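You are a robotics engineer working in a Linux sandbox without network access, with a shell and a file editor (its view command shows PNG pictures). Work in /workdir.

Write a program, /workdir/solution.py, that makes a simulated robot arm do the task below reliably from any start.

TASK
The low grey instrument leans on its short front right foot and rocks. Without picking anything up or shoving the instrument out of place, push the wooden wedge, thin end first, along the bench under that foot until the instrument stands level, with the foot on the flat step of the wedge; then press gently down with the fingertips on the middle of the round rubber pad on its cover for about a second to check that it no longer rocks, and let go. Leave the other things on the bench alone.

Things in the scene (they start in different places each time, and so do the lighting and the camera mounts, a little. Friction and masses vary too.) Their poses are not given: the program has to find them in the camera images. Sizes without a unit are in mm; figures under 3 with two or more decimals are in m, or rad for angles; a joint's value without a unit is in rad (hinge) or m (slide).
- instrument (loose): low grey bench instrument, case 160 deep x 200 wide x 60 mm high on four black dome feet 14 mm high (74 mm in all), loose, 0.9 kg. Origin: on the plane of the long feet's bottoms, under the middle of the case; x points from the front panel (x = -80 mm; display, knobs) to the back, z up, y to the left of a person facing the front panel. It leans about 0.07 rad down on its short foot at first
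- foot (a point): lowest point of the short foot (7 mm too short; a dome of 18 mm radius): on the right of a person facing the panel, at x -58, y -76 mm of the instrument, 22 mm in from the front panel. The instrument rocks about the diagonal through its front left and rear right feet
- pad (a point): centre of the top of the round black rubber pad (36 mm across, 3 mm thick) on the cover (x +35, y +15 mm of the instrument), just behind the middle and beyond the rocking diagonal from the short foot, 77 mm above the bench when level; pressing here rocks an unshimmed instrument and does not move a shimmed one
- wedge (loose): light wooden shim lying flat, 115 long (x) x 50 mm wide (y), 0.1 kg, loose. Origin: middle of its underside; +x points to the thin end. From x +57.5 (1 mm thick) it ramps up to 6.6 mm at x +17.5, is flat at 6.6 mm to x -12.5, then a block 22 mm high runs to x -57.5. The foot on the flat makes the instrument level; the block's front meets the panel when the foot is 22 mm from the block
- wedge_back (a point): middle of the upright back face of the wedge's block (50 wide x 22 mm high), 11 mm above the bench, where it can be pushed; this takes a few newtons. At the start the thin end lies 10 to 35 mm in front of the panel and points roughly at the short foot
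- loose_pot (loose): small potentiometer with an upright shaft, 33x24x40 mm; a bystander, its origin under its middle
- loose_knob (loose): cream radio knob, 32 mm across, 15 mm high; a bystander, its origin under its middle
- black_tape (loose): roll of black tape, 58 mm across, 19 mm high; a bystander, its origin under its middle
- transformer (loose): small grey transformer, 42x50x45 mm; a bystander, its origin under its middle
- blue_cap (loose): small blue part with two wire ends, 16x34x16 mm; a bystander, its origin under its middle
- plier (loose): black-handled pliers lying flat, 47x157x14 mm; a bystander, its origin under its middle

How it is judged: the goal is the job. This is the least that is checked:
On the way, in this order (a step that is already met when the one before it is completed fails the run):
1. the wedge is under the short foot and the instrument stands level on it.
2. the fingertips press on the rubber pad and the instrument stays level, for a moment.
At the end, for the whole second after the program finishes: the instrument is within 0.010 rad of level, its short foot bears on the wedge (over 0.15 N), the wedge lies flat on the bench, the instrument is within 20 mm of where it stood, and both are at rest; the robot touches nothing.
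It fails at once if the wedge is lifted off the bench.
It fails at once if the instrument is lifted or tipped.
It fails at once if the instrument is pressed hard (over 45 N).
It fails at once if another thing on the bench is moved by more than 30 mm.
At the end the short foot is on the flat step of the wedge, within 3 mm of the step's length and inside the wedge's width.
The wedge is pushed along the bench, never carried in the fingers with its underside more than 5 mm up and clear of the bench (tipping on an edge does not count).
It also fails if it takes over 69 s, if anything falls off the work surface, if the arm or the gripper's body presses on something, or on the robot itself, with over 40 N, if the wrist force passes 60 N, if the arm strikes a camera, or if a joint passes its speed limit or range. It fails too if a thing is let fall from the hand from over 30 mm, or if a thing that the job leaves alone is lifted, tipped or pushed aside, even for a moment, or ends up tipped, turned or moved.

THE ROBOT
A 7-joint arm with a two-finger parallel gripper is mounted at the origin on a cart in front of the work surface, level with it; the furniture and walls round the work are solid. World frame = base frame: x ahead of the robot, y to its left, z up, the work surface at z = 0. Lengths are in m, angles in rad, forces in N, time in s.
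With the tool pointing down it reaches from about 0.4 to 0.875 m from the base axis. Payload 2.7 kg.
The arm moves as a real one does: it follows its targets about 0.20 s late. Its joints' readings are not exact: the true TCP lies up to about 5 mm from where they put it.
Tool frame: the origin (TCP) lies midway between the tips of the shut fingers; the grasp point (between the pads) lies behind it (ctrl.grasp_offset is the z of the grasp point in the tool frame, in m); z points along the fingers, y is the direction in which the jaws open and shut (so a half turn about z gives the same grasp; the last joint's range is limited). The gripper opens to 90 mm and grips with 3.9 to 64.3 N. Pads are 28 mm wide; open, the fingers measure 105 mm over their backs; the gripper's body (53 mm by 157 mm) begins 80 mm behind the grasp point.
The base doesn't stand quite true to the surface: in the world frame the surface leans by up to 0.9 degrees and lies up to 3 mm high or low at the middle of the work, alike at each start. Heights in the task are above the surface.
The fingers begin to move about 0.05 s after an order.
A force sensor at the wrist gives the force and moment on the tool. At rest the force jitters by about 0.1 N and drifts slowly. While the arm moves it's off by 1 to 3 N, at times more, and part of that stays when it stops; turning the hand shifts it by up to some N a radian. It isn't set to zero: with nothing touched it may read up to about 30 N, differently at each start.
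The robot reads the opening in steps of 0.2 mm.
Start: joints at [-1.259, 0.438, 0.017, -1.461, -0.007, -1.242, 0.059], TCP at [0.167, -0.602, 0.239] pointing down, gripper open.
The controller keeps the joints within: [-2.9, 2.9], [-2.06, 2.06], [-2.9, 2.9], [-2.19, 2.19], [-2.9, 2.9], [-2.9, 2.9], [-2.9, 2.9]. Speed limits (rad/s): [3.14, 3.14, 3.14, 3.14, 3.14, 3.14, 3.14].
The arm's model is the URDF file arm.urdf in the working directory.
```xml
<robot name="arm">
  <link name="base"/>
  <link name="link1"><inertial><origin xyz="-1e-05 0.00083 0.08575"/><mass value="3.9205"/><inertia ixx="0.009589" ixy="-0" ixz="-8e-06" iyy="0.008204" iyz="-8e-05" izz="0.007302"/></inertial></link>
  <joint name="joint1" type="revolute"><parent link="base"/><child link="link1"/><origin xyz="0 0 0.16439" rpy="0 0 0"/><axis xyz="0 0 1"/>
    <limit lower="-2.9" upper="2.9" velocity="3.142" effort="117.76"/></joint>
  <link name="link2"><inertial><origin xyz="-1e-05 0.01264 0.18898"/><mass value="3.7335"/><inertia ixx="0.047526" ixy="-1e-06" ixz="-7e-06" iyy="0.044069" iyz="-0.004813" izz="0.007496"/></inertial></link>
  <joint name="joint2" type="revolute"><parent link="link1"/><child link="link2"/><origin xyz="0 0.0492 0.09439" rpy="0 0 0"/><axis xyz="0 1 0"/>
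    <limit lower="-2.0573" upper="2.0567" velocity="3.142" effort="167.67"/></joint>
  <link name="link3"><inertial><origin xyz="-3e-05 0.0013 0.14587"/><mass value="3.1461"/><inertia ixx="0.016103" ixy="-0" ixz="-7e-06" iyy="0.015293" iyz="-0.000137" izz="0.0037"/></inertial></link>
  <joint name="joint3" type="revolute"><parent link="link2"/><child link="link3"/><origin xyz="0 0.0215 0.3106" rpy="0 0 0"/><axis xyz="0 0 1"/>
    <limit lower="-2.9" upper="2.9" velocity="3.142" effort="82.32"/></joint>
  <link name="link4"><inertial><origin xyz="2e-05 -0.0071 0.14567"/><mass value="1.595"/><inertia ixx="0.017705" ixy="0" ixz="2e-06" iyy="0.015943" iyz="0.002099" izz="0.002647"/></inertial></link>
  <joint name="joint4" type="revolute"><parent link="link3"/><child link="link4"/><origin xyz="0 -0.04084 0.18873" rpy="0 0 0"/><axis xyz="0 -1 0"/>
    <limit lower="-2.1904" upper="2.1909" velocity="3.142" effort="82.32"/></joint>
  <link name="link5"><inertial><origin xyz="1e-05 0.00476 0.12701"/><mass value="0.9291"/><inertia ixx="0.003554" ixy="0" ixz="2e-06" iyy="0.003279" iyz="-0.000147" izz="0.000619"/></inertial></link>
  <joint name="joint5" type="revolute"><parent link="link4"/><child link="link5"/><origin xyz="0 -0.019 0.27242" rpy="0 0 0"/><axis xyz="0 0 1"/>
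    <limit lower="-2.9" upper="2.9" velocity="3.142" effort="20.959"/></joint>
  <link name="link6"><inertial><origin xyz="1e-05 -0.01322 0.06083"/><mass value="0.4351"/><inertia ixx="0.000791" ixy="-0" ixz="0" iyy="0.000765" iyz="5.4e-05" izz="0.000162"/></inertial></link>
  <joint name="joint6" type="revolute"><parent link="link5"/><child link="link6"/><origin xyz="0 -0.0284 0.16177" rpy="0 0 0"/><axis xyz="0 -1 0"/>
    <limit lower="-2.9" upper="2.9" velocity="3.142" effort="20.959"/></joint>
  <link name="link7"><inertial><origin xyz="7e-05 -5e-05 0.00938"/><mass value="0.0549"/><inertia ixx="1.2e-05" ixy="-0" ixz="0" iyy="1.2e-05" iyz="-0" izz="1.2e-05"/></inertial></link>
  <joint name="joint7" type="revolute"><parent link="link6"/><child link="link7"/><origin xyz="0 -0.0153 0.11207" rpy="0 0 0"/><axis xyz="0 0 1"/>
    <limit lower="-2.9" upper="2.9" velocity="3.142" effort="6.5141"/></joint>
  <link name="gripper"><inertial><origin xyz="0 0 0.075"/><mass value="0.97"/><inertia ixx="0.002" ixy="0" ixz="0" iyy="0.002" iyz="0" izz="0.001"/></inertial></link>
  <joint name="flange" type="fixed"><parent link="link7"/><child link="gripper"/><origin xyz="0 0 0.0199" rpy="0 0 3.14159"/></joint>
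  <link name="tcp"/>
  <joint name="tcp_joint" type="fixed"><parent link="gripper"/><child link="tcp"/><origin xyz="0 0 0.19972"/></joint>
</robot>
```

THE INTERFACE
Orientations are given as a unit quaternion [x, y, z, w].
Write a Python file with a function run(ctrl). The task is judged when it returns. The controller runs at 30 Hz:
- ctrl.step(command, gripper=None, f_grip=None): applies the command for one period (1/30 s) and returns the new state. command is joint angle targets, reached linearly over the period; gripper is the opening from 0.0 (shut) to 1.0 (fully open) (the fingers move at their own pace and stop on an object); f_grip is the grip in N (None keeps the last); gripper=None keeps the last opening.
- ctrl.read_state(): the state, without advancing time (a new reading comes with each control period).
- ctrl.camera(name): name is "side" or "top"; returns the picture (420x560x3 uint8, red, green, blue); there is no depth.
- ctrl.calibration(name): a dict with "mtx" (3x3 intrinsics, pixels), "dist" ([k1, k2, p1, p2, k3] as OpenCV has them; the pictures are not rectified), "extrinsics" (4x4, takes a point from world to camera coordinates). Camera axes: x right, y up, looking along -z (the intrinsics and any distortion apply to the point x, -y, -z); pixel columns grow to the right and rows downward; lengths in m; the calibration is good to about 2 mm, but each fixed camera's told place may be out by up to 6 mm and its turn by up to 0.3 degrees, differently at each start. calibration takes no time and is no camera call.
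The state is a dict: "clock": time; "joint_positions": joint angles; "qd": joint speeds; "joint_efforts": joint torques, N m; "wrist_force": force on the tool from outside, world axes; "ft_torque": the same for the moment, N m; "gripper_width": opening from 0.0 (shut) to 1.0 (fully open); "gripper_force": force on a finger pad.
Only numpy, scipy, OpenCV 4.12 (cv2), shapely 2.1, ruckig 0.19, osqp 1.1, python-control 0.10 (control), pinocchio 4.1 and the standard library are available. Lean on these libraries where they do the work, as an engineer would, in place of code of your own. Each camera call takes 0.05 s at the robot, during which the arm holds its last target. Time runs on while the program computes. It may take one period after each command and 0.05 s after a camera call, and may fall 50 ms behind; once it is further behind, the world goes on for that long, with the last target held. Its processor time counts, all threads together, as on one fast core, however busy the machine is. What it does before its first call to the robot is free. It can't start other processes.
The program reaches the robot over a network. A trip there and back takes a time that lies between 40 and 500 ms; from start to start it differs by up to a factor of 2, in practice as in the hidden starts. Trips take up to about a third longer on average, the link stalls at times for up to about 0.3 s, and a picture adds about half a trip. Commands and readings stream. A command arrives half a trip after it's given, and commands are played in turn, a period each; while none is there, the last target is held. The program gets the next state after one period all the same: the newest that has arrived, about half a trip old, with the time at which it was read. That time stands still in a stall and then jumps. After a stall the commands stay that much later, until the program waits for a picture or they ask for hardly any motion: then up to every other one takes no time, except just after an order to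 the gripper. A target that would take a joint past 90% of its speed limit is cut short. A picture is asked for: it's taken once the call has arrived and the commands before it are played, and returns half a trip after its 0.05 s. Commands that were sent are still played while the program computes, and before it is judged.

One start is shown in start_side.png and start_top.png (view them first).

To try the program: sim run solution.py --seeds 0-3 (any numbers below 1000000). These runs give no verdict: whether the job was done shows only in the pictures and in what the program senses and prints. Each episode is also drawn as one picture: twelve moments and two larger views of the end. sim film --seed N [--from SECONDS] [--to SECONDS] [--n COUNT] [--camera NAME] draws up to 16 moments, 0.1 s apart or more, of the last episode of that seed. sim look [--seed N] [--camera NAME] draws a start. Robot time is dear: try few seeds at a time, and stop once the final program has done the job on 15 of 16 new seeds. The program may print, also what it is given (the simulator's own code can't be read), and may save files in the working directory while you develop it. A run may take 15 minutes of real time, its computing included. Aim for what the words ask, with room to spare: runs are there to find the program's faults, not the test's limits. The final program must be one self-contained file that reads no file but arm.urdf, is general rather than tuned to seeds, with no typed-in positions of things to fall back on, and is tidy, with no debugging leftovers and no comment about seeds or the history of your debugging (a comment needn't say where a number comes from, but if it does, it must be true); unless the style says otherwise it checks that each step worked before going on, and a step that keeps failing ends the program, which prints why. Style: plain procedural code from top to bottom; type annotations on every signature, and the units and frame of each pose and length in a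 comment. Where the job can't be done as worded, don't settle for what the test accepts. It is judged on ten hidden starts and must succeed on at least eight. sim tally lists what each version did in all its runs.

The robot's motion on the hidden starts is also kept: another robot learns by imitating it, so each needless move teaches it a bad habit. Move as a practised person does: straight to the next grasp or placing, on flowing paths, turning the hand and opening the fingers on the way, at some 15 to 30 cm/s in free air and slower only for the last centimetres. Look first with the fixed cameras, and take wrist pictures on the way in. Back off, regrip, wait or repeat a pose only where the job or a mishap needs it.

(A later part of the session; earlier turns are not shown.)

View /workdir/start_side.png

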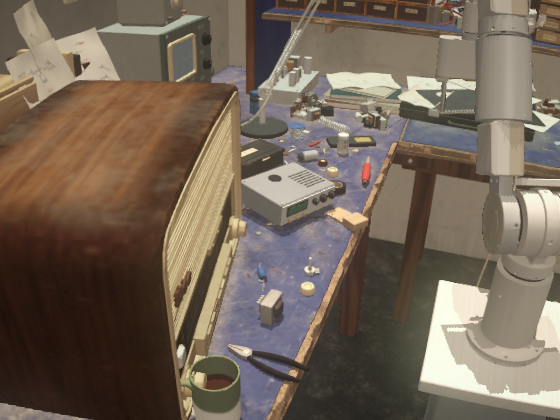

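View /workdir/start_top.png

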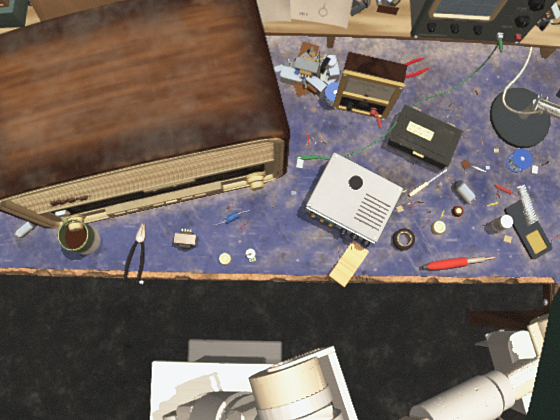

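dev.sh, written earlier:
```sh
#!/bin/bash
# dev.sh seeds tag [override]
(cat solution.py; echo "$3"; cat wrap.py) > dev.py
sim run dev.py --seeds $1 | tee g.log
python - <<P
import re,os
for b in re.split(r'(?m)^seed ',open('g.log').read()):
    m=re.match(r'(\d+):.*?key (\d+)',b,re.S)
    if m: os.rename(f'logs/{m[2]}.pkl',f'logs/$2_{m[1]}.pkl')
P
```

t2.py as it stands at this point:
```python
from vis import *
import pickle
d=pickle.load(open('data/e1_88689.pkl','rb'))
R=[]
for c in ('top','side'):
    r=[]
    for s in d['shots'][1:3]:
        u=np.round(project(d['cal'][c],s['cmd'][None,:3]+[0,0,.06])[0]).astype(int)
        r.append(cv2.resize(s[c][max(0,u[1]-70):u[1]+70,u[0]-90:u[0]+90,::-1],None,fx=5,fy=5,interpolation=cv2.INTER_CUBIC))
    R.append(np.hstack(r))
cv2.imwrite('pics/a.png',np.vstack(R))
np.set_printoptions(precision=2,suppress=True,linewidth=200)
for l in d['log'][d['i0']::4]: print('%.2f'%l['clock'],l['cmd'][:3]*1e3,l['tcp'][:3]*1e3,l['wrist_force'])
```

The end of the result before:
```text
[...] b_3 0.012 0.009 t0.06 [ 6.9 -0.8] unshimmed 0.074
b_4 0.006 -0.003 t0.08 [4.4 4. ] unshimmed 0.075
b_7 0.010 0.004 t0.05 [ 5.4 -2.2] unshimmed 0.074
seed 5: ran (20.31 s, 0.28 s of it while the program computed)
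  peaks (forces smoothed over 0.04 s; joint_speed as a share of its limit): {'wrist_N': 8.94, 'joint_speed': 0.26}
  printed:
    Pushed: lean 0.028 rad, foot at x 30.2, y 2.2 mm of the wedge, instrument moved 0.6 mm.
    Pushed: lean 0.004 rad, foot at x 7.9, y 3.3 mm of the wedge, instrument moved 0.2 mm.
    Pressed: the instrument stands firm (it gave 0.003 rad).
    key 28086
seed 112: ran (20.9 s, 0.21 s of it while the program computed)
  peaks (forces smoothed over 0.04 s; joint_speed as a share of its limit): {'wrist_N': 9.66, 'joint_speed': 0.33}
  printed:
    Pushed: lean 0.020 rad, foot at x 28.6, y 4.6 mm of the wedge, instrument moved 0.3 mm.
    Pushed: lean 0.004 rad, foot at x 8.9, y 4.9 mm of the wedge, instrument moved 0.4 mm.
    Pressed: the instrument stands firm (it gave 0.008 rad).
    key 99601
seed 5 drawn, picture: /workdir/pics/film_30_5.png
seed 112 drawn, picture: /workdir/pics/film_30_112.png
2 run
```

```bash
cd /workdir; cat solution.py | sed -n '1,75p;330,600p'
```

```bash
cd /workdir; sim run solution.py --seeds 2000-2007
```

```text
"""Shim the rocking instrument: push the wedge under its short foot, then press on its pad.

Lengths are in m, angles in rad, forces in N, times in s.
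A pose is [x, y, z, yaw, pitch, roll] (turns about z, the new y, the new x), in the world frame
unless a comment says otherwise. The hand's pose is that of the TCP; with all three angles zero
the fingers point down and the jaws open along y, so the hand frame has its z axis up the fingers.
An outline is rows of [point, direction] in a thing's own frame; seen by the camera, the picture
is brighter on the left of each direction.
"""
from collections.abc import Iterator
from typing import Any

import cv2
import numpy as np
import pinocchio as pin
import ruckig
import shapely
from scipy.interpolate import BPoly, make_interp_spline
from scipy.ndimage import map_coordinates
from scipy.optimize import least_squares
from scipy.spatial.transform import Rotation

Array = np.ndarray
Calibration = dict[str, Array]
SideView = dict[str, Array]

PERIOD = 1 / 30  # s
MODEL = pin.buildModelFromUrdf("arm.urdf")
DATA = MODEL.createData()
TCP = MODEL.getFrameId("tcp")
TOOL_IN_HAND = np.diag([1.0, -1.0, -1.0])
MOVED_JOINTS = [0, 1, 3, 4, 5, 6]  # the upper arm's twist is held, which keeps the elbow up
ELBOW, ELBOW_MOST = 3, 2.15  # the joint's index, and its greatest planned bend (rad)

# Instrument, in its own frame (m, rad).
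CASE_SIZE = np.array([0.160, 0.200])
COVER_HALF = np.array([0.079, 0.099])  # the flat of the cover, inside its rounded edges
CASE_BOTTOM_Z, COVER_Z = 0.014, 0.074
FOOT = np.array([-0.058, -0.076, 0.0])
PAD, PAD_RADIUS = np.array([0.035, 0.015, 0.077]), 0.018
START_LEAN = 0.074
LEAN_AXIS = np.array([0, 0, 0, 0, -0.795, 0.607])  # change of pose per rad of lean on the foot

# Wedge, in its own frame (m).
WEDGE_PROFILE = np.array([(-0.0575, 0.0), (0.0575, 0.0), (0.0575, 0.001), (0.0175, 0.0066),
                          (-0.0125, 0.0066), (-0.0125, 0.022), (-0.0575, 0.022)])  # x, z
WEDGE_HALF_LENGTH, WEDGE_HALF_WIDTH, BLOCK_HEIGHT = 0.0575, 0.025, 0.022
FOOT_GOAL_X = 0.0095  # where the foot is to end, well onto the flat step
FOOT_MOST_X, FOOT_MOST_Y = 0.015, 0.022  # the furthest out that the foot is accepted

# Hand, in the hand frame (m).
FINGER_HALF_WIDTH = 0.014
BODY_HALF, BODY_CORNER_RADIUS = np.array([0.0265, 0.0785]), 0.022
BODY_BOTTOM_Z, BODY_TOP_Z = 0.104, 0.197

PUSH_OPENING = 0.033 / 0.090  # share of the full opening: both fingers bear on the block's back
PUSH_HEIGHT = 0.009  # m, fingertips above the bench
STANDOFF = 0.020  # m, fingers behind the wedge while the hand is sighted
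PRESS_ROLL = 0.25  # rad, leans the bulky wrist to the right, away from the tall radio
HOVER = 0.003  # m, fingertips above the pad's nominal height before the press
PRESS_FORCE, JAM_FORCE = 6.0, 15.0  # N
FREE_SPEED, PUSH_SPEED, TOUCH_SPEED = 0.28, 0.06, 0.004  # m/s
LEAN_SEEN = 0.02  # rad, the least lean or rock that the side camera tells for certain
TRIES = 3

PLANAR = np.eye(6)[[0, 1, 3]]  # changes of pose: x, y and yaw
UP = np.eye(6)[2]
GREY = (1 / 3, 1 / 3, 1 / 3)  # weights of red, green and blue
WOOD_FROM_TOP, WOOD_FROM_SIDE = (0.3, 0.7, -0.5), (1.0, 0.0, -1.0)


class StepFailed(Exception):
    """A step of the job did not work; the message says why."""


    """
    cal = ctrl.calibration("side")
    across = np.c_[cal["extrinsics"][:2, :3], np.zeros((2, 3))]
    picture = ctrl.camera("side")

    grey, outline = blend(picture, GREY), cover_outline()
    seen = search_pose(grey, cal, instrument, outline, across, 0.030)
    seen = fit_pose(grey, cal, seen, outline, across, (1.5, 1.5))[0]

    wood, guess = blend(picture, WOOD_FROM_SIDE), wedge + seen - instrument
    outline = wedge_outline(cal, guess)
    guess = search_pose(wood, cal, guess, outline, across, 0.006)
    seen_wedge = fit_pose(wood, cal, guess, outline, across, (1.5, 1.5))[0]

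    half_x, half_y = CASE_SIZE / 2
    ys = np.arange(-half_y, half_y, 0.003)
    panel = [(-half_x, y, z) for y in ys for z in np.arange(CASE_BOTTOM_Z, COVER_Z, 0.003)]
    cover = [(x, y, COVER_Z) for y in ys for x in np.linspace(-half_x, half_x, 33)]
    spots = np.array(panel + cover)
    contrasts = sample(markings(picture), project(cal, to_world(seen, spots)))
    marked = np.abs(contrasts) > 0.06
    return {"instrument_shift": seen - instrument, "wedge_shift": seen_wedge - wedge,
            "spots": spots[marked], "contrasts": contrasts[marked]}


def track_instrument(picture: Array, cal: Calibration, view: SideView,
                     instrument: Array) -> Array | None:
    """The instrument's pose near its last one, by matching its markings in a side picture."""
    channel = markings(picture)
    # The unknowns are lean (0.01 rad), x and y (mm, world) and yaw (0.01 rad).
    axes = np.vstack([LEAN_AXIS, PLANAR]) * [[0.01], [0.001], [0.001], [0.01]]
    base = upright(instrument)

    def errors(x: Array) -> Array:
        spots = to_world(base + view["instrument_shift"] + x @ axes, view["spots"])
        return sample(channel, project(cal, spots)) - view["contrasts"]

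    def slopes(x: Array) -> Array:
        return np.array([errors(x + d) - errors(x - d) for d in 0.3 * np.eye(4)]).T / 0.6

    # A shove at the short foot's corner both moves the instrument back and turns it left.
    tried = [np.array([lean, shove, 0.0, shove]) for lean in range(8) for shove in (0, 3, 6, 9)]
    start = tried[np.argmin([np.abs(errors(x)).sum() for x in tried])]
    fit = least_squares(errors, start, slopes, loss="cauchy", f_scale=0.05, xtol=1e-3, max_nfev=15)
    likeness = np.corrcoef(fit.fun + view["contrasts"], view["contrasts"])[0, 1]
    return base + fit.x @ axes if likeness > 0.5 else None


def track_wedge(picture: Array, cal: Calibration, view: SideView, wedge: Array) -> Array | None:
    """The wedge's pose near the expected one, from its block in a side picture."""
    wood, guess = blend(picture, WOOD_FROM_SIDE), wedge + view["wedge_shift"]
    outline = wedge_outline(cal, guess)
    outline = outline[outline[:, 0] < -0.016]
    guess = search_pose(wood, cal, guess, outline, PLANAR[:2], 0.030)
    seen, share = fit_pose(wood, cal, guess, outline, PLANAR, (2, 1.5, 1.5))
    return seen - view["wedge_shift"] if share > 0.4 else None


def look_from_side(ctrl: Any, view: SideView, instrument: Array,
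                   wedge: Array) -> tuple[Array, Array]:
    """Present poses of the instrument and the wedge, given the expected ones."""
    cal = ctrl.calibration("side")
    for _ in range(TRIES):
        picture = ctrl.camera("side")
        seen_instrument = track_instrument(picture, cal, view, instrument)
        seen_wedge = track_wedge(picture, cal, view, wedge)
        if seen_instrument is not None and seen_wedge is not None:
            return seen_instrument, seen_wedge
    raise StepFailed("the side camera did not find the instrument and the wedge where expected")


# ---------------------------------------------------------------- moving

def hand_pose(joints: Array) -> Array:
    pin.framesForwardKinematics(MODEL, DATA, joints)
    tool = DATA.oMf[TCP]
    angles = Rotation.from_matrix(tool.rotation @ TOOL_IN_HAND).as_euler("ZYX")
    return np.r_[tool.translation, angles]


def solve_joints(hand: Array, guess: Array) -> Array:
    joints, goal = guess.copy(), rotation(hand) @ TOOL_IN_HAND
    for _ in range(30):
        pin.framesForwardKinematics(MODEL, DATA, joints)
        tool = DATA.oMf[TCP]
        error = np.r_[hand[:3] - tool.translation, pin.log3(goal @ tool.rotation.T)]
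        if np.abs(error).max() < 1e-6:
            return joints
        jacobian = pin.computeFrameJacobian(MODEL, DATA, joints, TCP, pin.LOCAL_WORLD_ALIGNED)
        change = np.linalg.solve(jacobian[:, MOVED_JOINTS], error)
        joints[MOVED_JOINTS] += change / max(1.0, np.abs(change).max() / 0.3)
    raise StepFailed("a pose of the hand is out of the arm's reach")


def curve(*poses: Array) -> Array:
    """Poses along the Bezier curve with these control poses."""
    return BPoly(np.array(poses)[:, None], [0, 1])(np.linspace(0, 1, 60))


def timed(path: Array, speed: float, acceleration: float) -> Iterator[Array]:
    """A pose for each period along path, rest to rest; the limits are in m/s and m/s^2."""
    lengths = np.r_[0, np.cumsum(np.linalg.norm(np.diff(path[:, :3], axis=0), axis=1))]
    spline = make_interp_spline(lengths, path)
    wanted, profile = ruckig.InputParameter(1), ruckig.Trajectory(1)
    wanted.target_position, wanted.max_velocity = [lengths[-1]], [speed]
    wanted.max_acceleration, wanted.max_jerk = [acceleration], [3 * acceleration]
    ruckig.Ruckig(1).calculate(wanted, profile)
    for time in np.linspace(0, profile.duration, int(profile.duration / PERIOD) + 2)[1:]:
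        yield spline(profile.at_time(time)[0][0])


def move(ctrl: Any, joints: Array, path: Array, opening: float | None = None) -> Array:
    """Follow path through free air; gives the last joint targets.

    The fingers take the opening only once the hand is well clear of what it was touching.
    """
    for hand in timed(path, FREE_SPEED, 0.6):
        joints = solve_joints(hand, joints)
        clear = np.linalg.norm(hand[:3] - path[0, :3]) > 0.06
        ctrl.step(joints, opening if clear else None)
    return joints


def hold(ctrl: Any, joints: Array, duration: float) -> Array:
    """Keep the joint targets for duration (s); gives the mean wrist force (N, world axes)."""
    return np.mean([ctrl.step(joints)["wrist_force"] for _ in range(round(duration / PERIOD))], 0)


# ---------------------------------------------------------------- pushing

def plan_wedge_path(instrument: Array, wedge: Array) -> Array:
    """Wedge poses that end square to the panel with the foot in the middle of the flat step.

    Two fingertips hold the wedge steady only while the line of its friction passes between them.
    The unknowns are, for each stretch of the way, the wedge's turn per m and the sideways drift
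    of the foot per m; least squares keeps that line central and the sideways friction small.
    """
    count = 24
    start_x, start_y = foot_on_wedge(instrument, wedge)
    start_turn = wedge[3] - instrument[3]
    xs = np.linspace(start_x, FOOT_GOAL_X, count + 1)  # the foot's x in the wedge frame
    stretch = xs[0] - xs[1]
    supports = np.array([-0.0575, -0.0125, 0.0175])  # x in the wedge frame
    loads = np.array([0.35, 0.42, 0.23])  # shares of the wedge's weight
    # The foot's drag, as a multiple of the wedge's own, sets in as it meets the thin end.
    foot_loads = np.interp(xs[1:], [WEDGE_HALF_LENGTH, WEDGE_HALF_LENGTH + 0.010], [3.0, 0.0])

    def states(rates: Array) -> tuple[Array, Array]:
        turns, ys = stretch * np.cumsum(np.insert(rates.reshape(2, -1), 0, 0, axis=1), axis=1)
        return start_turn + turns, start_y + ys

    def costs(rates: Array) -> Array:
        turning, drifting = rates.reshape(2, -1)
        turns, ys = states(rates)
        slips = turning[:, None] * (supports - xs[1:, None]) - drifting[:, None]
        sideways = slips @ loads - foot_loads * drifting
        moment = (slips @ (loads * (supports + WEDGE_HALF_LENGTH))
                  - foot_loads * (drifting * (xs[1:] + WEDGE_HALF_LENGTH) + ys[1:]))
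        return np.r_[moment / (1 + foot_loads) / 0.015, sideways / (1 + foot_loads) / 0.4,
                     foot_loads * ys[1:] / 0.080, turning / 20,
                     np.diff(turning) / 2, np.diff(drifting) / 0.15,
                     turns[-1] / 0.02, ys[-1] / 0.004]

    base = costs(np.zeros(2 * count))
    matrix = np.array([costs(unit) - base for unit in np.eye(2 * count)]).T
    turns, ys = states(np.linalg.lstsq(matrix, -base, rcond=None)[0])
    foot = to_world(upright(instrument), FOOT)
    return np.array([np.r_[to_world(np.r_[foot, yaw, 0, 0], np.array([-x, -y, 0])), yaw, 0, 0]
                     for x, y, yaw in zip(xs, ys, instrument[3] + turns)])


def behind(wedge: Array, gap: float, pitch: float) -> Array:
    """The hand's pose with the fingers' front edges gap (m) behind the wedge's block."""
    overhang = (BLOCK_HEIGHT - PUSH_HEIGHT) * np.tan(pitch)
    corner = to_world(wedge, np.array([-WEDGE_HALF_LENGTH - gap - overhang, 0, PUSH_HEIGHT]))
    angles = [wedge[3], pitch, 0]
    return np.r_[to_world(np.r_[corner, angles], np.array([-FINGER_HALF_WIDTH, 0, 0])), angles]


def standoff_pose(wedge: Array, joints: Array) -> Array:
    """The hand's pose behind the wedge, pitched forward as far as the elbow's range needs."""
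    for pitch in np.arange(0, 0.5, 0.02):
        hand = behind(wedge, STANDOFF, pitch)
        joints = solve_joints(hand, joints)
        if abs(joints[ELBOW]) < ELBOW_MOST:
            return hand
    raise StepFailed("the wedge lies too close to the robot")


def push_wedge(ctrl: Any, joints: Array, wedges: Array) -> Array:
    """Close in from the standoff and push the wedge through its poses; gives the joint targets."""
    start = hand_pose(joints)
    pitches = np.linspace(start[4], 0, len(wedges))
    pushing = np.array([behind(pose, 0, pitch) for pose, pitch in zip(wedges, pitches)])
    near = [behind(wedges[0], gap, start[4]) for gap in (0.4 * STANDOFF, 0.2 * STANDOFF)]
    path = np.vstack([curve(start, *near, pushing[0])[:-1], pushing])
    unloaded = ctrl.read_state()["wrist_force"]
    for hand in timed(path, PUSH_SPEED, 0.12):
        joints = solve_joints(hand, joints)
        if np.linalg.norm(ctrl.step(joints)["wrist_force"] - unloaded) > JAM_FORCE:
            print("The push met too much resistance and was cut short.")
            break
    hold(ctrl, joints, 0.15)
    return joints


# ---------------------------------------------------------------- pressing

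def hover_pose(instrument: Array) -> Array:
    """The hand's pose just above the pad of the level instrument."""
    pad = to_world(upright(instrument), PAD)
    return np.r_[pad, instrument[3] / 2, 0, PRESS_ROLL] + HOVER * UP


def swing(low: Array, hover: Array) -> Array:
    """The hand's path from behind the wedge: back off it, over the panel, down to hover."""
    backed = low - 0.025 * np.r_[np.cos(low[3]), np.sin(low[3]), 0, 0, 0, 0]
    risen = np.r_[backed[:3], hover[3:]] + 0.18 * UP
    return curve(low, backed + 0.01 * UP, risen, hover + 0.08 * UP, hover + 0.04 * UP, hover)


def press_pad(ctrl: Any, joints: Array) -> tuple[Array, bool]:
    """Lower the fingertips to PRESS_FORCE; gives the joint targets and whether they bear."""
    unloaded = hold(ctrl, joints, 0.1)
    hand = hand_pose(joints)
    lowest = hand[2] - HOVER - 0.012  # m, world
    borne = 0.0  # s
    for _ in range(round(8 / PERIOD)):
        joints = solve_joints(hand, joints)
        force = (ctrl.step(joints)["wrist_force"] - unloaded)[2]
        hand[2] -= PERIOD * (TOUCH_SPEED if force < 1.0 else 0.0005 * (PRESS_FORCE - force))
        borne = borne + PERIOD if force > 0.7 * PRESS_FORCE else 0.0
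        if borne > 0.55 or hand[2] < lowest:
            break
    return joints, borne > 0.55


# ---------------------------------------------------------------- the job

def shim(ctrl: Any, view: SideView, instrument: Array, wedge: Array) -> tuple[Array, Array]:
    """Push the wedge home and check it from above the pad.

    Gives the joint targets there and the level instrument's pose.
    """
    joints = np.array(ctrl.read_state()["joint_positions"])
    stood = instrument[:2]  # m, world
    standoff = standoff_pose(wedge, joints)
    path = curve(hand_pose(joints), standoff + 0.10 * UP, standoff)
    for _ in range(TRIES):
        joints = move(ctrl, joints, path, PUSH_OPENING)
        hold(ctrl, joints, 0.1)
        shift = sight_hand(ctrl)
        wedges = plan_wedge_path(instrument, wedge)
        joints = push_wedge(ctrl, joints, wedges + shift)
        hover = hover_pose(instrument) + shift
        joints = move(ctrl, joints, swing(hand_pose(joints), hover), 0.0)

        instrument, wedge = look_from_side(ctrl, view, instrument, wedges[-1])
        shove = np.linalg.norm(instrument[:2] - stood)
        foot_x, foot_y = foot_on_wedge(instrument, wedge)
        print(f"Pushed: lean {lean_of(instrument):.3f} rad, foot at x {1000 * foot_x:.1f}, "
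              f"y {1000 * foot_y:.1f} mm of the wedge, instrument moved {1000 * shove:.1f} mm.")
        if abs(foot_y) > FOOT_MOST_Y:
            raise StepFailed("the wedge went in beside the foot")
        if foot_x < FOOT_MOST_X:
            if abs(lean_of(instrument)) > LEAN_SEEN:
                raise StepFailed("the wedge is home but the instrument still leans")
            return joints, instrument
        path = swing(standoff_pose(wedge + shift, joints), hover)[::-1]
    raise StepFailed("the foot did not get onto the wedge's flat step")
```

```text
seed 2000: ran (14.17 s, 0.05 s of it while the program computed)
  peaks (forces smoothed over 0.04 s; joint_speed as a share of its limit): {'wrist_N': 9.76, 'joint_speed': 0.25}
  printed:
    Pushed: lean 0.008 rad, foot at x 9.3, y 1.1 mm of the wedge, instrument moved 0.4 mm.
    Pressed: the instrument stands firm (it gave 0.009 rad).
seed 2001: ran (13.77 s, 0.05 s of it while the program computed)
  peaks (forces smoothed over 0.04 s; joint_speed as a share of its limit): {'wrist_N': 7.59, 'joint_speed': 0.24}
  printed:
    Pushed: lean 0.007 rad, foot at x 8.6, y -0.9 mm of the wedge, instrument moved 0.3 mm.
    Pressed: the instrument stands firm (it gave 0.003 rad).
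seed 2002: ran (14.11 s, 0.05 s of it while the program computed)
  peaks (forces smoothed over 0.04 s; joint_speed as a share of its limit): {'wrist_N': 7.41, 'joint_speed': 0.27}
  printed:
    Pushed: lean -0.003 rad, foot at x 9.2, y -5.7 mm of the wedge, instrument moved 0.9 mm.
    Pressed: the instrument stands firm (it gave 0.002 rad).
seed 2003: ran (13.3 s, 0.07 s of it while the program computed)
  peaks (forces smoothed over 0.04 s; joint_speed as a share of its limit): {'wrist_N': 7.71, 'joint_speed': 0.23}
  printed:
    Pushed: lean 0.009 rad, foot at x 7.6, y 6.0 mm of the wedge, instrument moved 0.3 mm.
    Pressed: the instrument stands firm (it gave 0.005 rad).
seed 2004: ran (13.59 s, 0.06 s of it while the program computed)
  peaks (forces smoothed over 0.04 s; joint_speed as a share of its limit): {'wrist_N': 7.34, 'joint_speed': 0.25}
  printed:
    Pushed: lean 0.001 rad, foot at x 8.9, y 2.2 mm of the wedge, instrument moved 0.4 mm.
    Pressed: the instrument stands firm (it gave 0.005 rad).
seed 2005: ran (13.85 s, 0.07 s of it while the program computed)
  peaks (forces smoothed over 0.04 s; joint_speed as a share of its limit): {'wrist_N': 7.56, 'joint_speed': 0.24}
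  printed:
    Pushed: lean 0.004 rad, foot at x 9.6, y -3.2 mm of the wedge, instrument moved 0.2 mm.
    Pressed: the instrument stands firm (it gave 0.005 rad).
seed 2006: ran (14.11 s)
  peaks (forces smoothed over 0.04 s; joint_speed as a share of its limit): {'wrist_N': 8.43, 'joint_speed': 0.28}
  printed:
    Pushed: lean 0.003 rad, foot at x 9.3, y -1.4 mm of the wedge, instrument moved 0.0 mm.
    Pressed: the instrument stands firm (it gave 0.005 rad).
seed 2007: ran (14.16 s)
  peaks (forces smoothed over 0.04 s; joint_speed as a share of its limit): {'wrist_N': 7.9, 'joint_speed': 0.25}
  printed:
    Pushed: lean 0.008 rad, foot at x 9.1, y 1.8 mm of the wedge, instrument moved 0.4 mm.
    Pressed: the instrument stands firm (it gave 0.004 rad).
seed 2000 drawn, picture: /workdir/pics/film_38_2000.png
seed 2001 drawn, picture: /workdir/pics/film_38_2001.png
seed 2002 drawn, picture: /workdir/pics/film_38_2002.png
seed 2003 drawn, picture: /workdir/pics/film_38_2003.png
seed 2004 drawn, picture: /workdir/pics/film_38_2004.png
seed 2005 drawn, picture: /workdir/pics/film_38_2005.png
seed 2006 drawn, picture: /workdir/pics/film_38_2006.png
seed 2007 drawn, picture: /workdir/pics/film_38_2007.png
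8 run
```

```bash
cd /workdir; sed -i 's/with the foot in the middle of the flat step\./with the foot mid-width on the flat step./' solution.py; sim run solution.py --seeds 2008-2015 | grep -v drawn; sim tally; python - <<'E'
import cv2,glob,numpy as np
T=[]
for s in range(2000,2016):
    im=cv2.imread(sorted(glob.glob(f'pics/film_*_{s}.png'))[-1]); v=cv2.resize(im[830:960,830:990],None,fx=3,fy=3,interpolation=cv2.INTER_CUBIC)
    v=cv2.convertScaleAbs(v,alpha=1.5); cv2.putText(v,str(s),(5,25),0,.8,(0,255,0),2); T.append(v)
cv2.imwrite('pics/a.png',np.vstack([np.hstack(T[i:i+4]) for i in range(0,16,4)]))
E
```

View /workdir/pics/film_38_2003.png

View /workdir/pics/a.png

```text
seed 2008: ran (13.87 s, 0.05 s of it while the program computed)
  peaks (forces smoothed over 0.04 s; joint_speed as a share of its limit): {'wrist_N': 7.77, 'joint_speed': 0.23}
  printed:
    Pushed: lean 0.007 rad, foot at x 9.3, y 1.0 mm of the wedge, instrument moved 0.4 mm.
    Pressed: the instrument stands firm (it gave 0.005 rad).
seed 2009: ran (14.52 s, 0.05 s of it while the program computed)
  peaks (forces smoothed over 0.04 s; joint_speed as a share of its limit): {'wrist_N': 8.43, 'joint_speed': 0.25}
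  printed:
    Pushed: lean 0.006 rad, foot at x 10.2, y 4.6 mm of the wedge, instrument moved 0.2 mm.
    Pressed: the instrument stands firm (it gave 0.004 rad).
seed 2010: ran (13.71 s, 0.05 s of it while the program computed)
  peaks (forces smoothed over 0.04 s; joint_speed as a share of its limit): {'wrist_N': 7.68, 'joint_speed': 0.27}
  printed:
    Pushed: lean 0.003 rad, foot at x 9.7, y -8.0 mm of the wedge, instrument moved 0.3 mm.
    Pressed: the instrument stands firm (it gave 0.004 rad).
seed 2011: ran (13.85 s, 0.05 s of it while the program computed)
  peaks (forces smoothed over 0.04 s; joint_speed as a share of its limit): {'wrist_N': 8.31, 'joint_speed': 0.28}
  printed:
    Pushed: lean -0.004 rad, foot at x 8.5, y -3.6 mm of the wedge, instrument moved 0.9 mm.
    Pressed: the instrument stands firm (it gave 0.006 rad).
seed 2012: ran (13.88 s)
  peaks (forces smoothed over 0.04 s; joint_speed as a share of its limit): {'wrist_N': 10.43, 'joint_speed': 0.27}
  printed:
    Pushed: lean 0.003 rad, foot at x 10.5, y -3.7 mm of the wedge, instrument moved 0.5 mm.
    Pressed: the instrument stands firm (it gave 0.007 rad).
seed 2013: ran (13.27 s)
  peaks (forces smoothed over 0.04 s; joint_speed as a share of its limit): {'wrist_N': 11.54, 'joint_speed': 0.24}
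  printed:
    Pushed: lean 0.006 rad, foot at x 7.1, y -4.9 mm of the wedge, instrument moved 0.3 mm.
    Pressed: the instrument stands firm (it gave 0.004 rad).
seed 2014: ran (13.67 s)
  peaks (forces smoothed over 0.04 s; joint_speed as a share of its limit): {'wrist_N': 8.48, 'joint_speed': 0.27}
  printed:
    Pushed: lean 0.002 rad, foot at x 9.1, y -10.3 mm of the wedge, instrument moved 0.2 mm.
    Pressed: the instrument stands firm (it gave 0.005 rad).
seed 2015: ran (13.74 s, 0.05 s of it while the program computed)
  peaks (forces smoothed over 0.04 s; joint_speed as a share of its limit): {'wrist_N': 7.67, 'joint_speed': 0.24}
  printed:
    Pushed: lean 0.006 rad, foot at x 8.5, y -2.4 mm of the wedge, instrument moved 0.4 mm.
    Pressed: the instrument stands firm (it gave 0.005 rad).
8 run
version 1, grab.py: 2 runs, on seeds 0-1; peak wrist force 0 N, highest fall 0 mm, largest shift of a thing to be left alone 0 mm
version 2, grab.py: 12 runs, on seeds 0-11; peak wrist force 0 N, highest fall 0 mm, largest shift of a thing to be left alone 0 mm
version 3, x1.py: 2 runs, on seeds 0-1; peak wrist force 11 N, highest fall 0 mm, largest shift of a thing to be left alone 0 mm
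version 4, dev.py: 4 runs, on seeds 0-1,9,11; peak wrist force 15 N, highest fall 0 mm, largest shift of a thing to be left alone 6 mm
version 5, dev.py: 4 runs, on seeds 2-4,7; peak wrist force 18 N, highest fall 0 mm, largest shift of a thing to be left alone 9 mm
version 6, dev.py: 4 runs, on seeds 119,132,139,147; peak wrist force 11 N, highest fall 0 mm, largest shift of a thing to be left alone 6 mm
version 7, dev.py: 2 runs, on seeds 5,112; peak wrist force 10 N, highest fall 0 mm, largest shift of a thing to be left alone 6 mm
version 8, solution.py: 8 runs, on seeds 2000-2007; peak wrist force 10 N, highest fall 0 mm, largest shift of a thing to be left alone 6 mm
version 9, solution.py as it stands: 8 runs, on seeds 2008-2015; peak wrist force 12 N, highest fall 0 mm, largest shift of a thing to be left alone 6 mm
```

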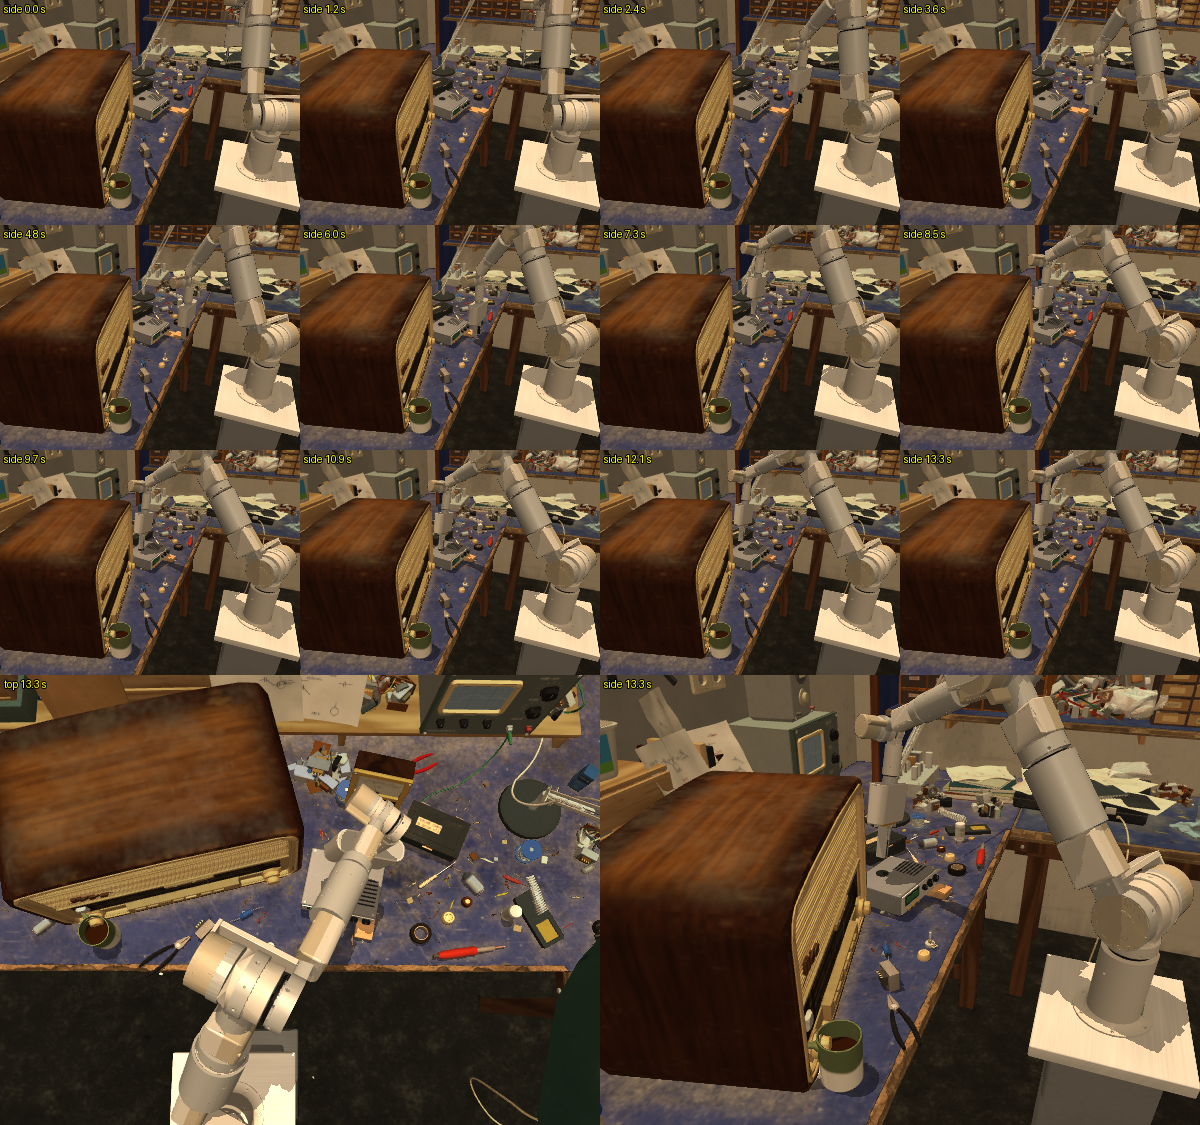

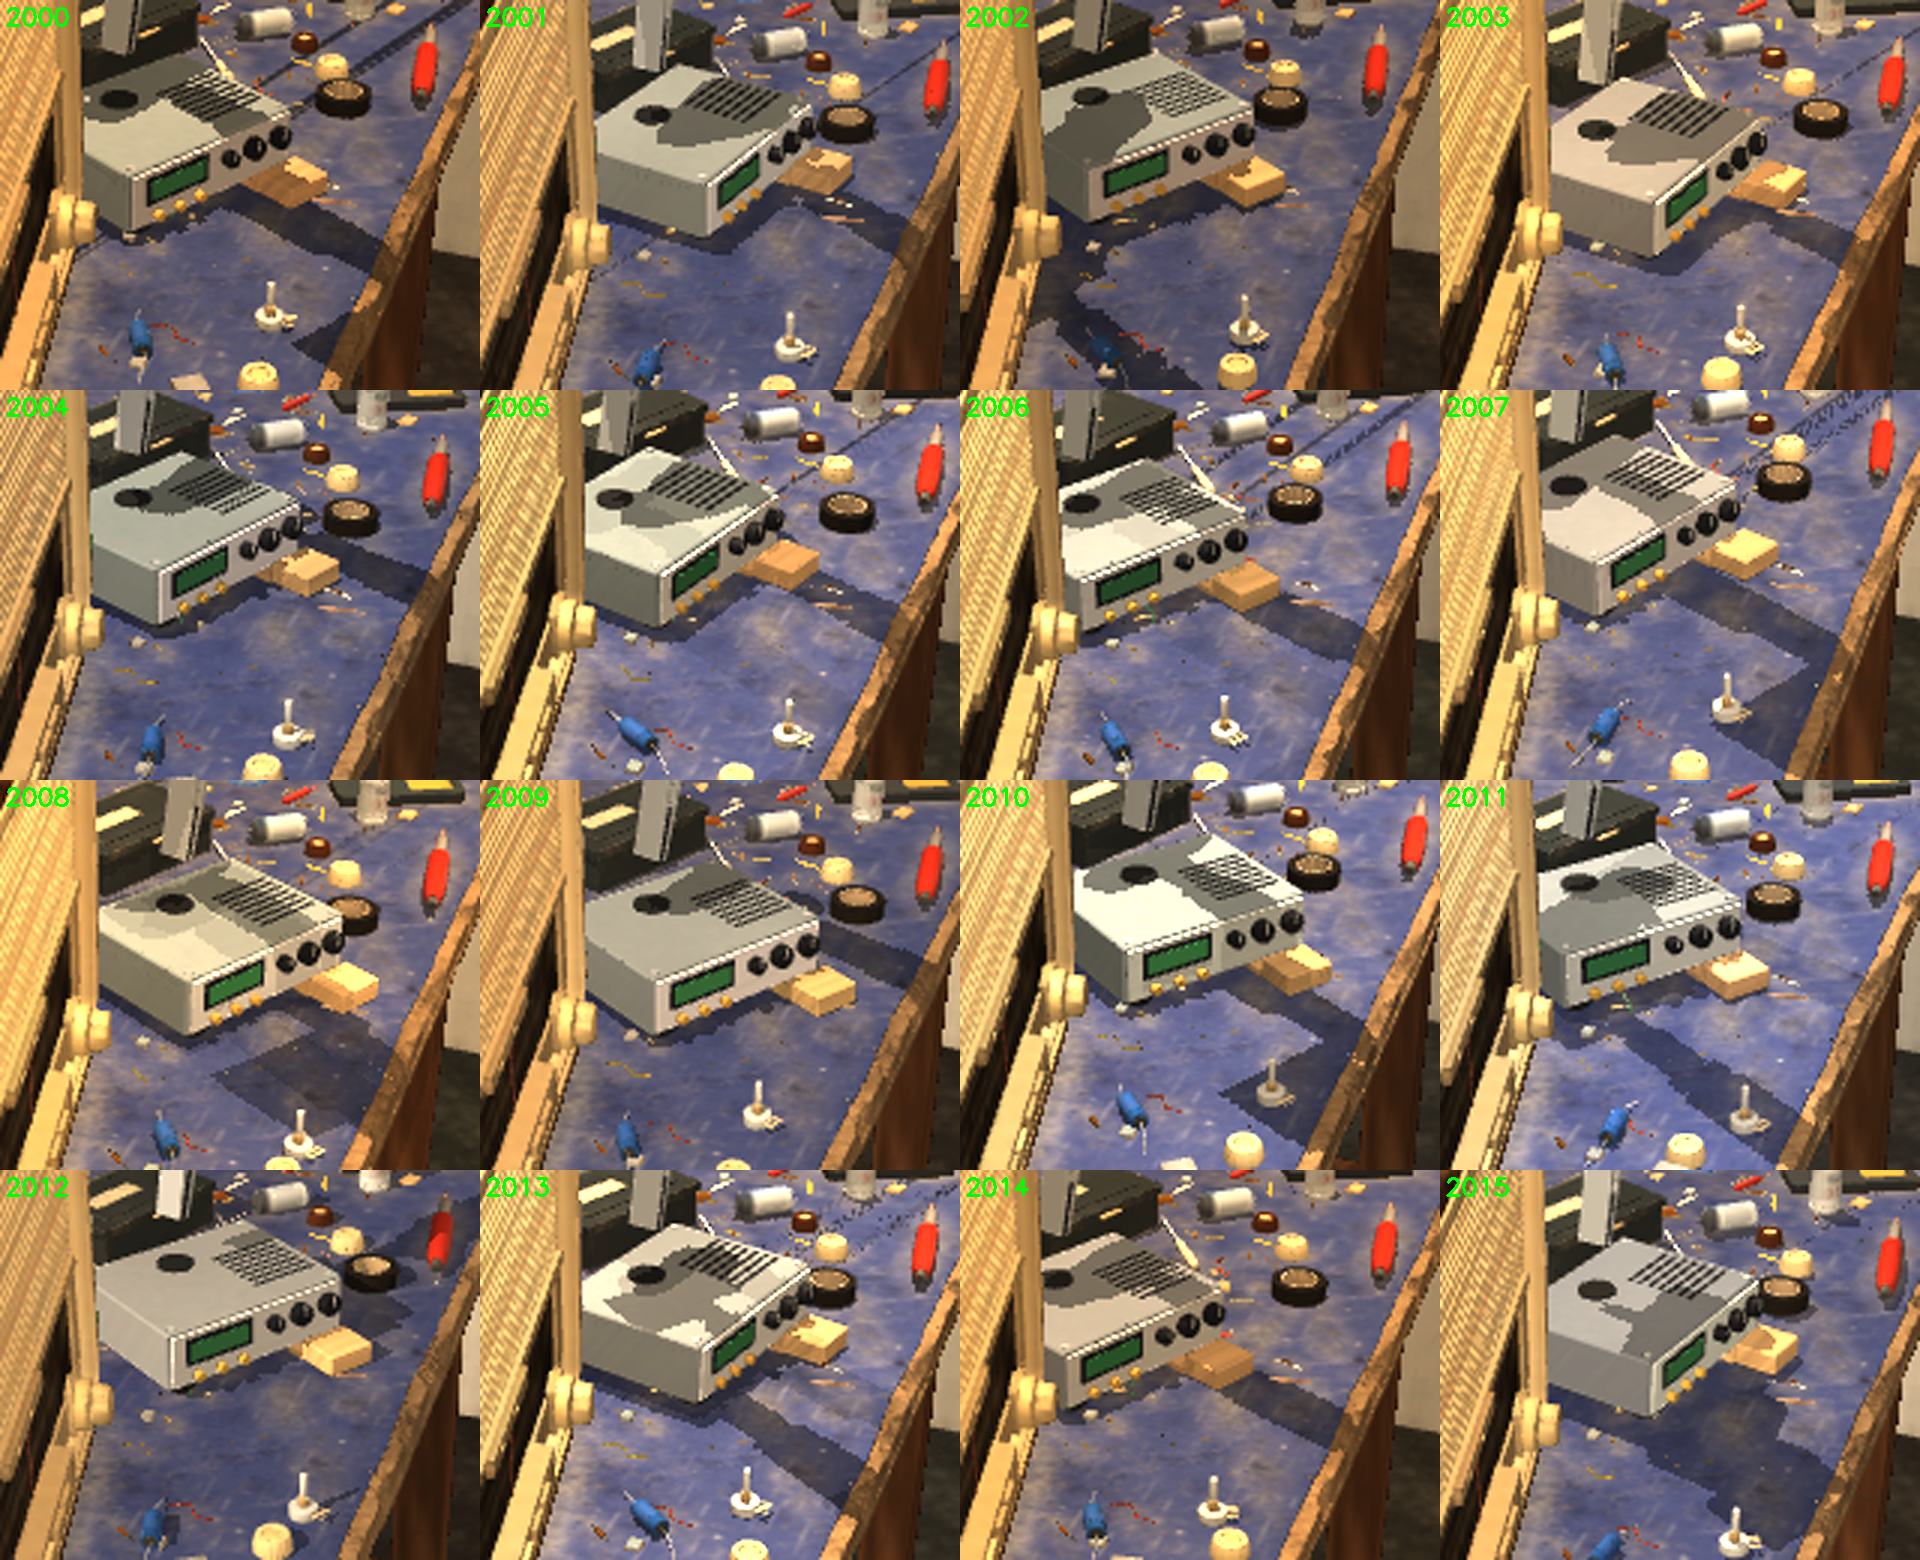

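```bash
cd /workdir; cat > t10.py <<'E'
from solution import *
import pickle
T=[]
for n in 'c_119 c_147 d_5 d_112 a_1 b_3'.split():
    d=pickle.load(open(f'logs/{n}.pkl','rb')); sd=[s['im'] for s in d['shots'] if s['cam']=='side']
    a,b=[blend(x,GREY)[130:400,200:400] for x in (sd[0],sd[-1])]
    T.append(cv2.resize(np.dstack([a,b,b]).clip(0,255).astype(np.uint8),None,fx=3,fy=3,interpolation=cv2.INTER_CUBIC))
cv2.imwrite('pics/a.png',np.vstack([np.hstack(T[:3]),np.hstack(T[3:])]))
I=START_LEAN*LEAN_AXIS; J=.004*LEAN_AXIS
for p in ([0,0,.044],[0,0,.074],PAD,FOOT): print(p,np.linalg.norm(to_world(I,np.array(p))-to_world(J,np.array(p)))*1e3)
E
python t10.py
```

View /workdir/pics/a.png

```text
[0, 0, 0.044] 3.0794090327128556
[0, 0, 0.074] 5.179006100471621
[0.035 0.015 0.077] 5.965593669422678
[-0.058 -0.076  0.   ] 6.4553546648728295
```

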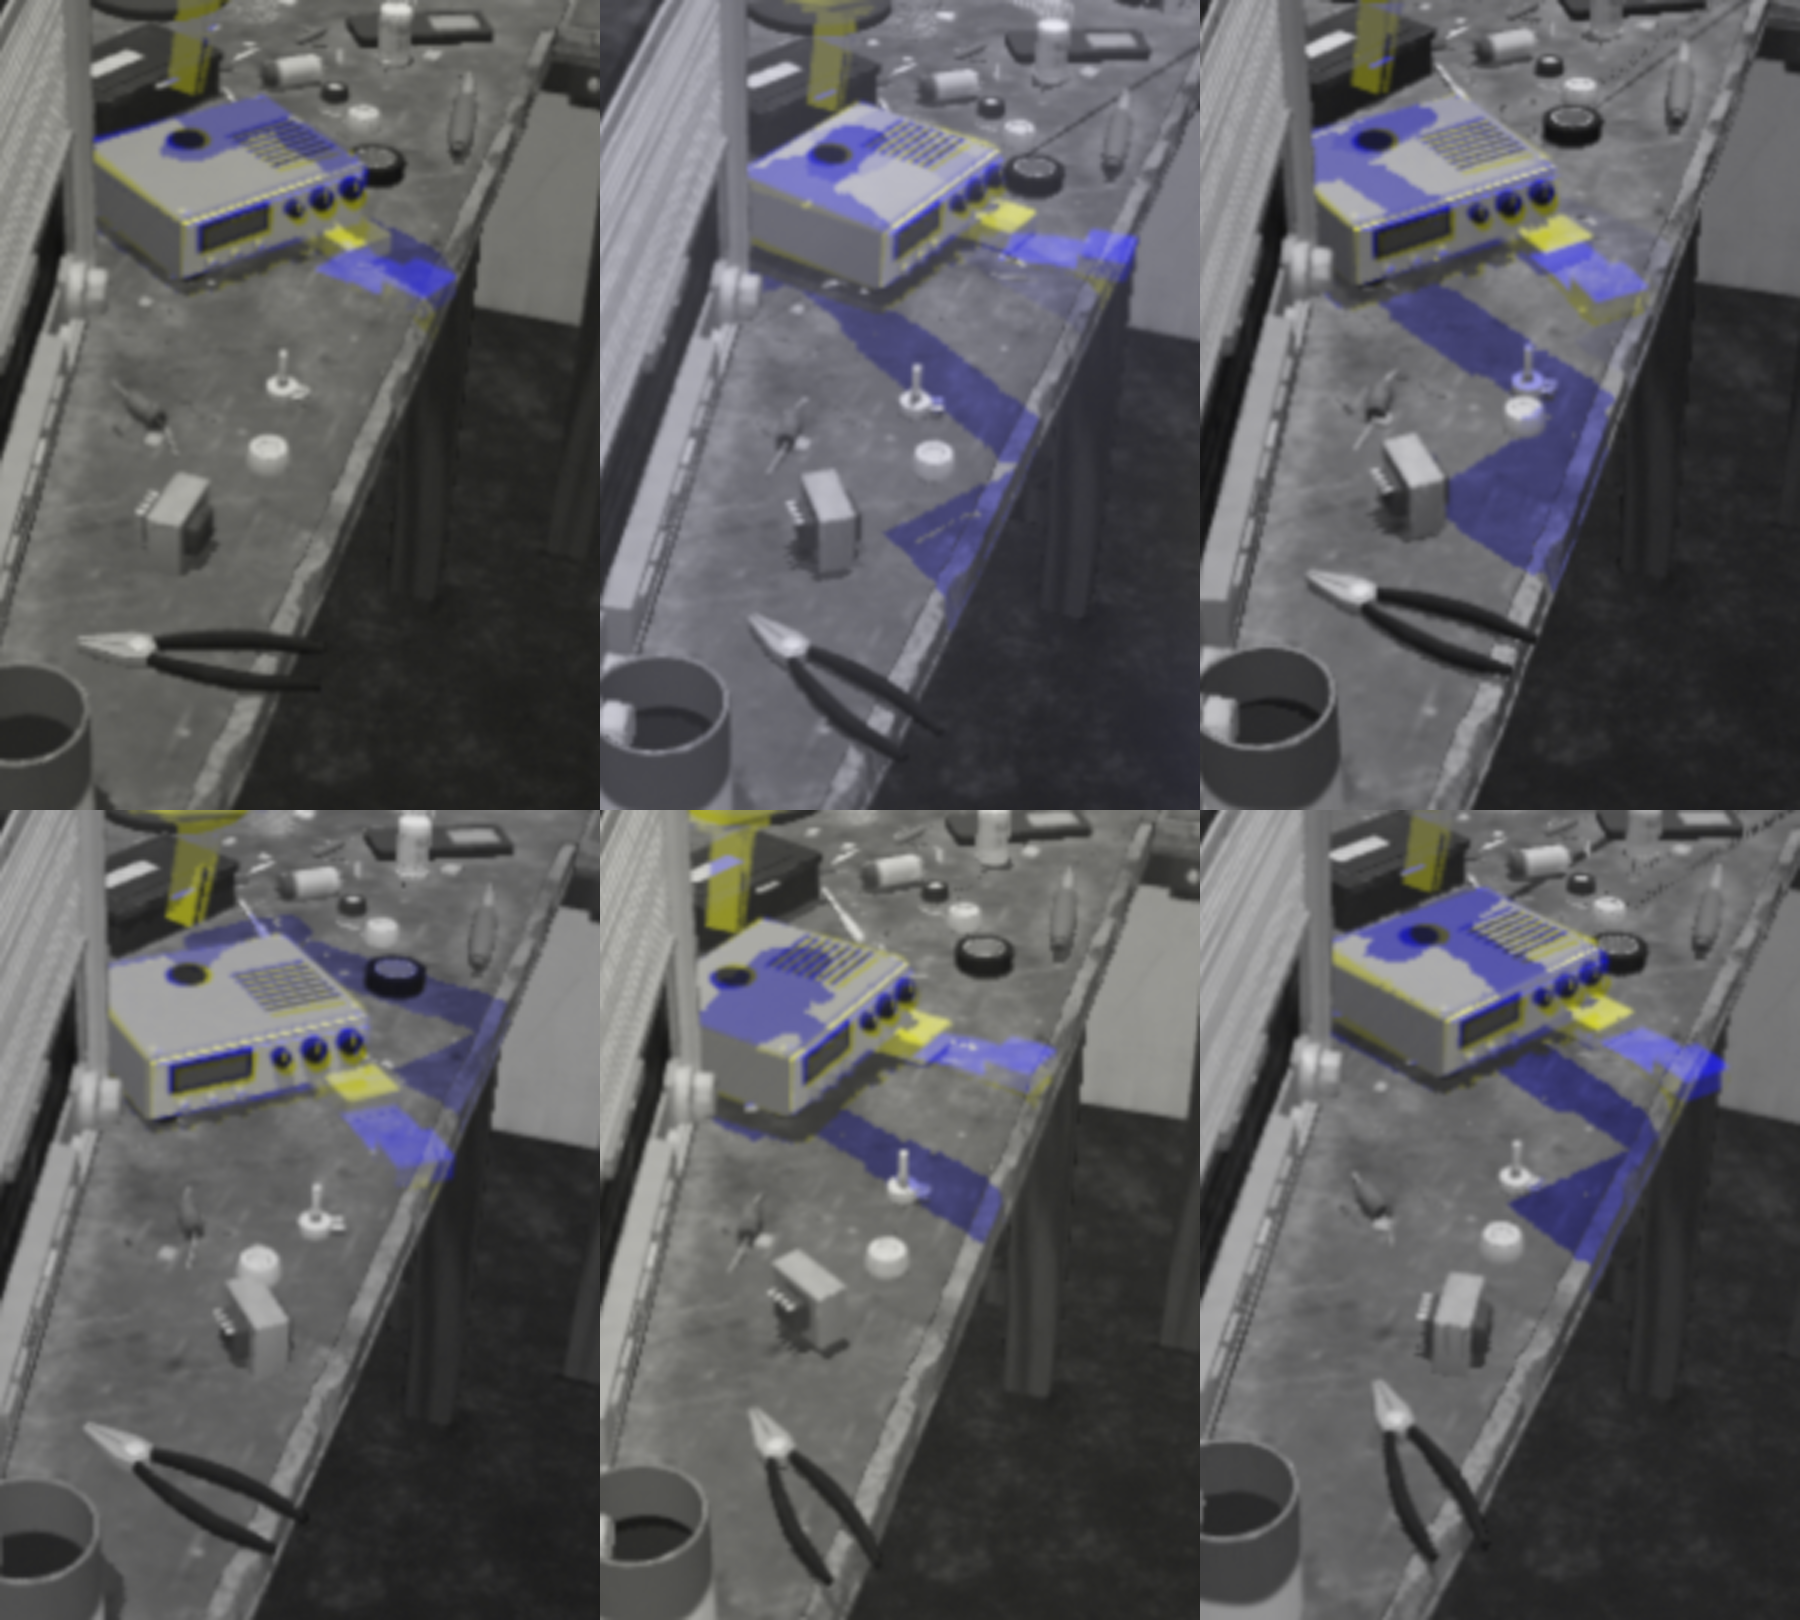

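```bash
cd /workdir; mkdir -p scratch; for f in *.py; do [ $f = solution.py ] || mv $f scratch/; done; mv dev.sh g.log data logs looks scratch/; rm -rf __pycache__; ls; sim tally | tail -2
```

```text
arm.urdf
pics
scratch
solution.py
start_side.png
start_top.png
version 8, solution.py: 8 runs, on seeds 2000-2007; peak wrist force 10 N, highest fall 0 mm, largest shift of a thing to be left alone 6 mm
version 9, solution.py as it stands: 8 runs, on seeds 2008-2015; peak wrist force 12 N, highest fall 0 mm, largest shift of a thing to be left alone 6 mm
```

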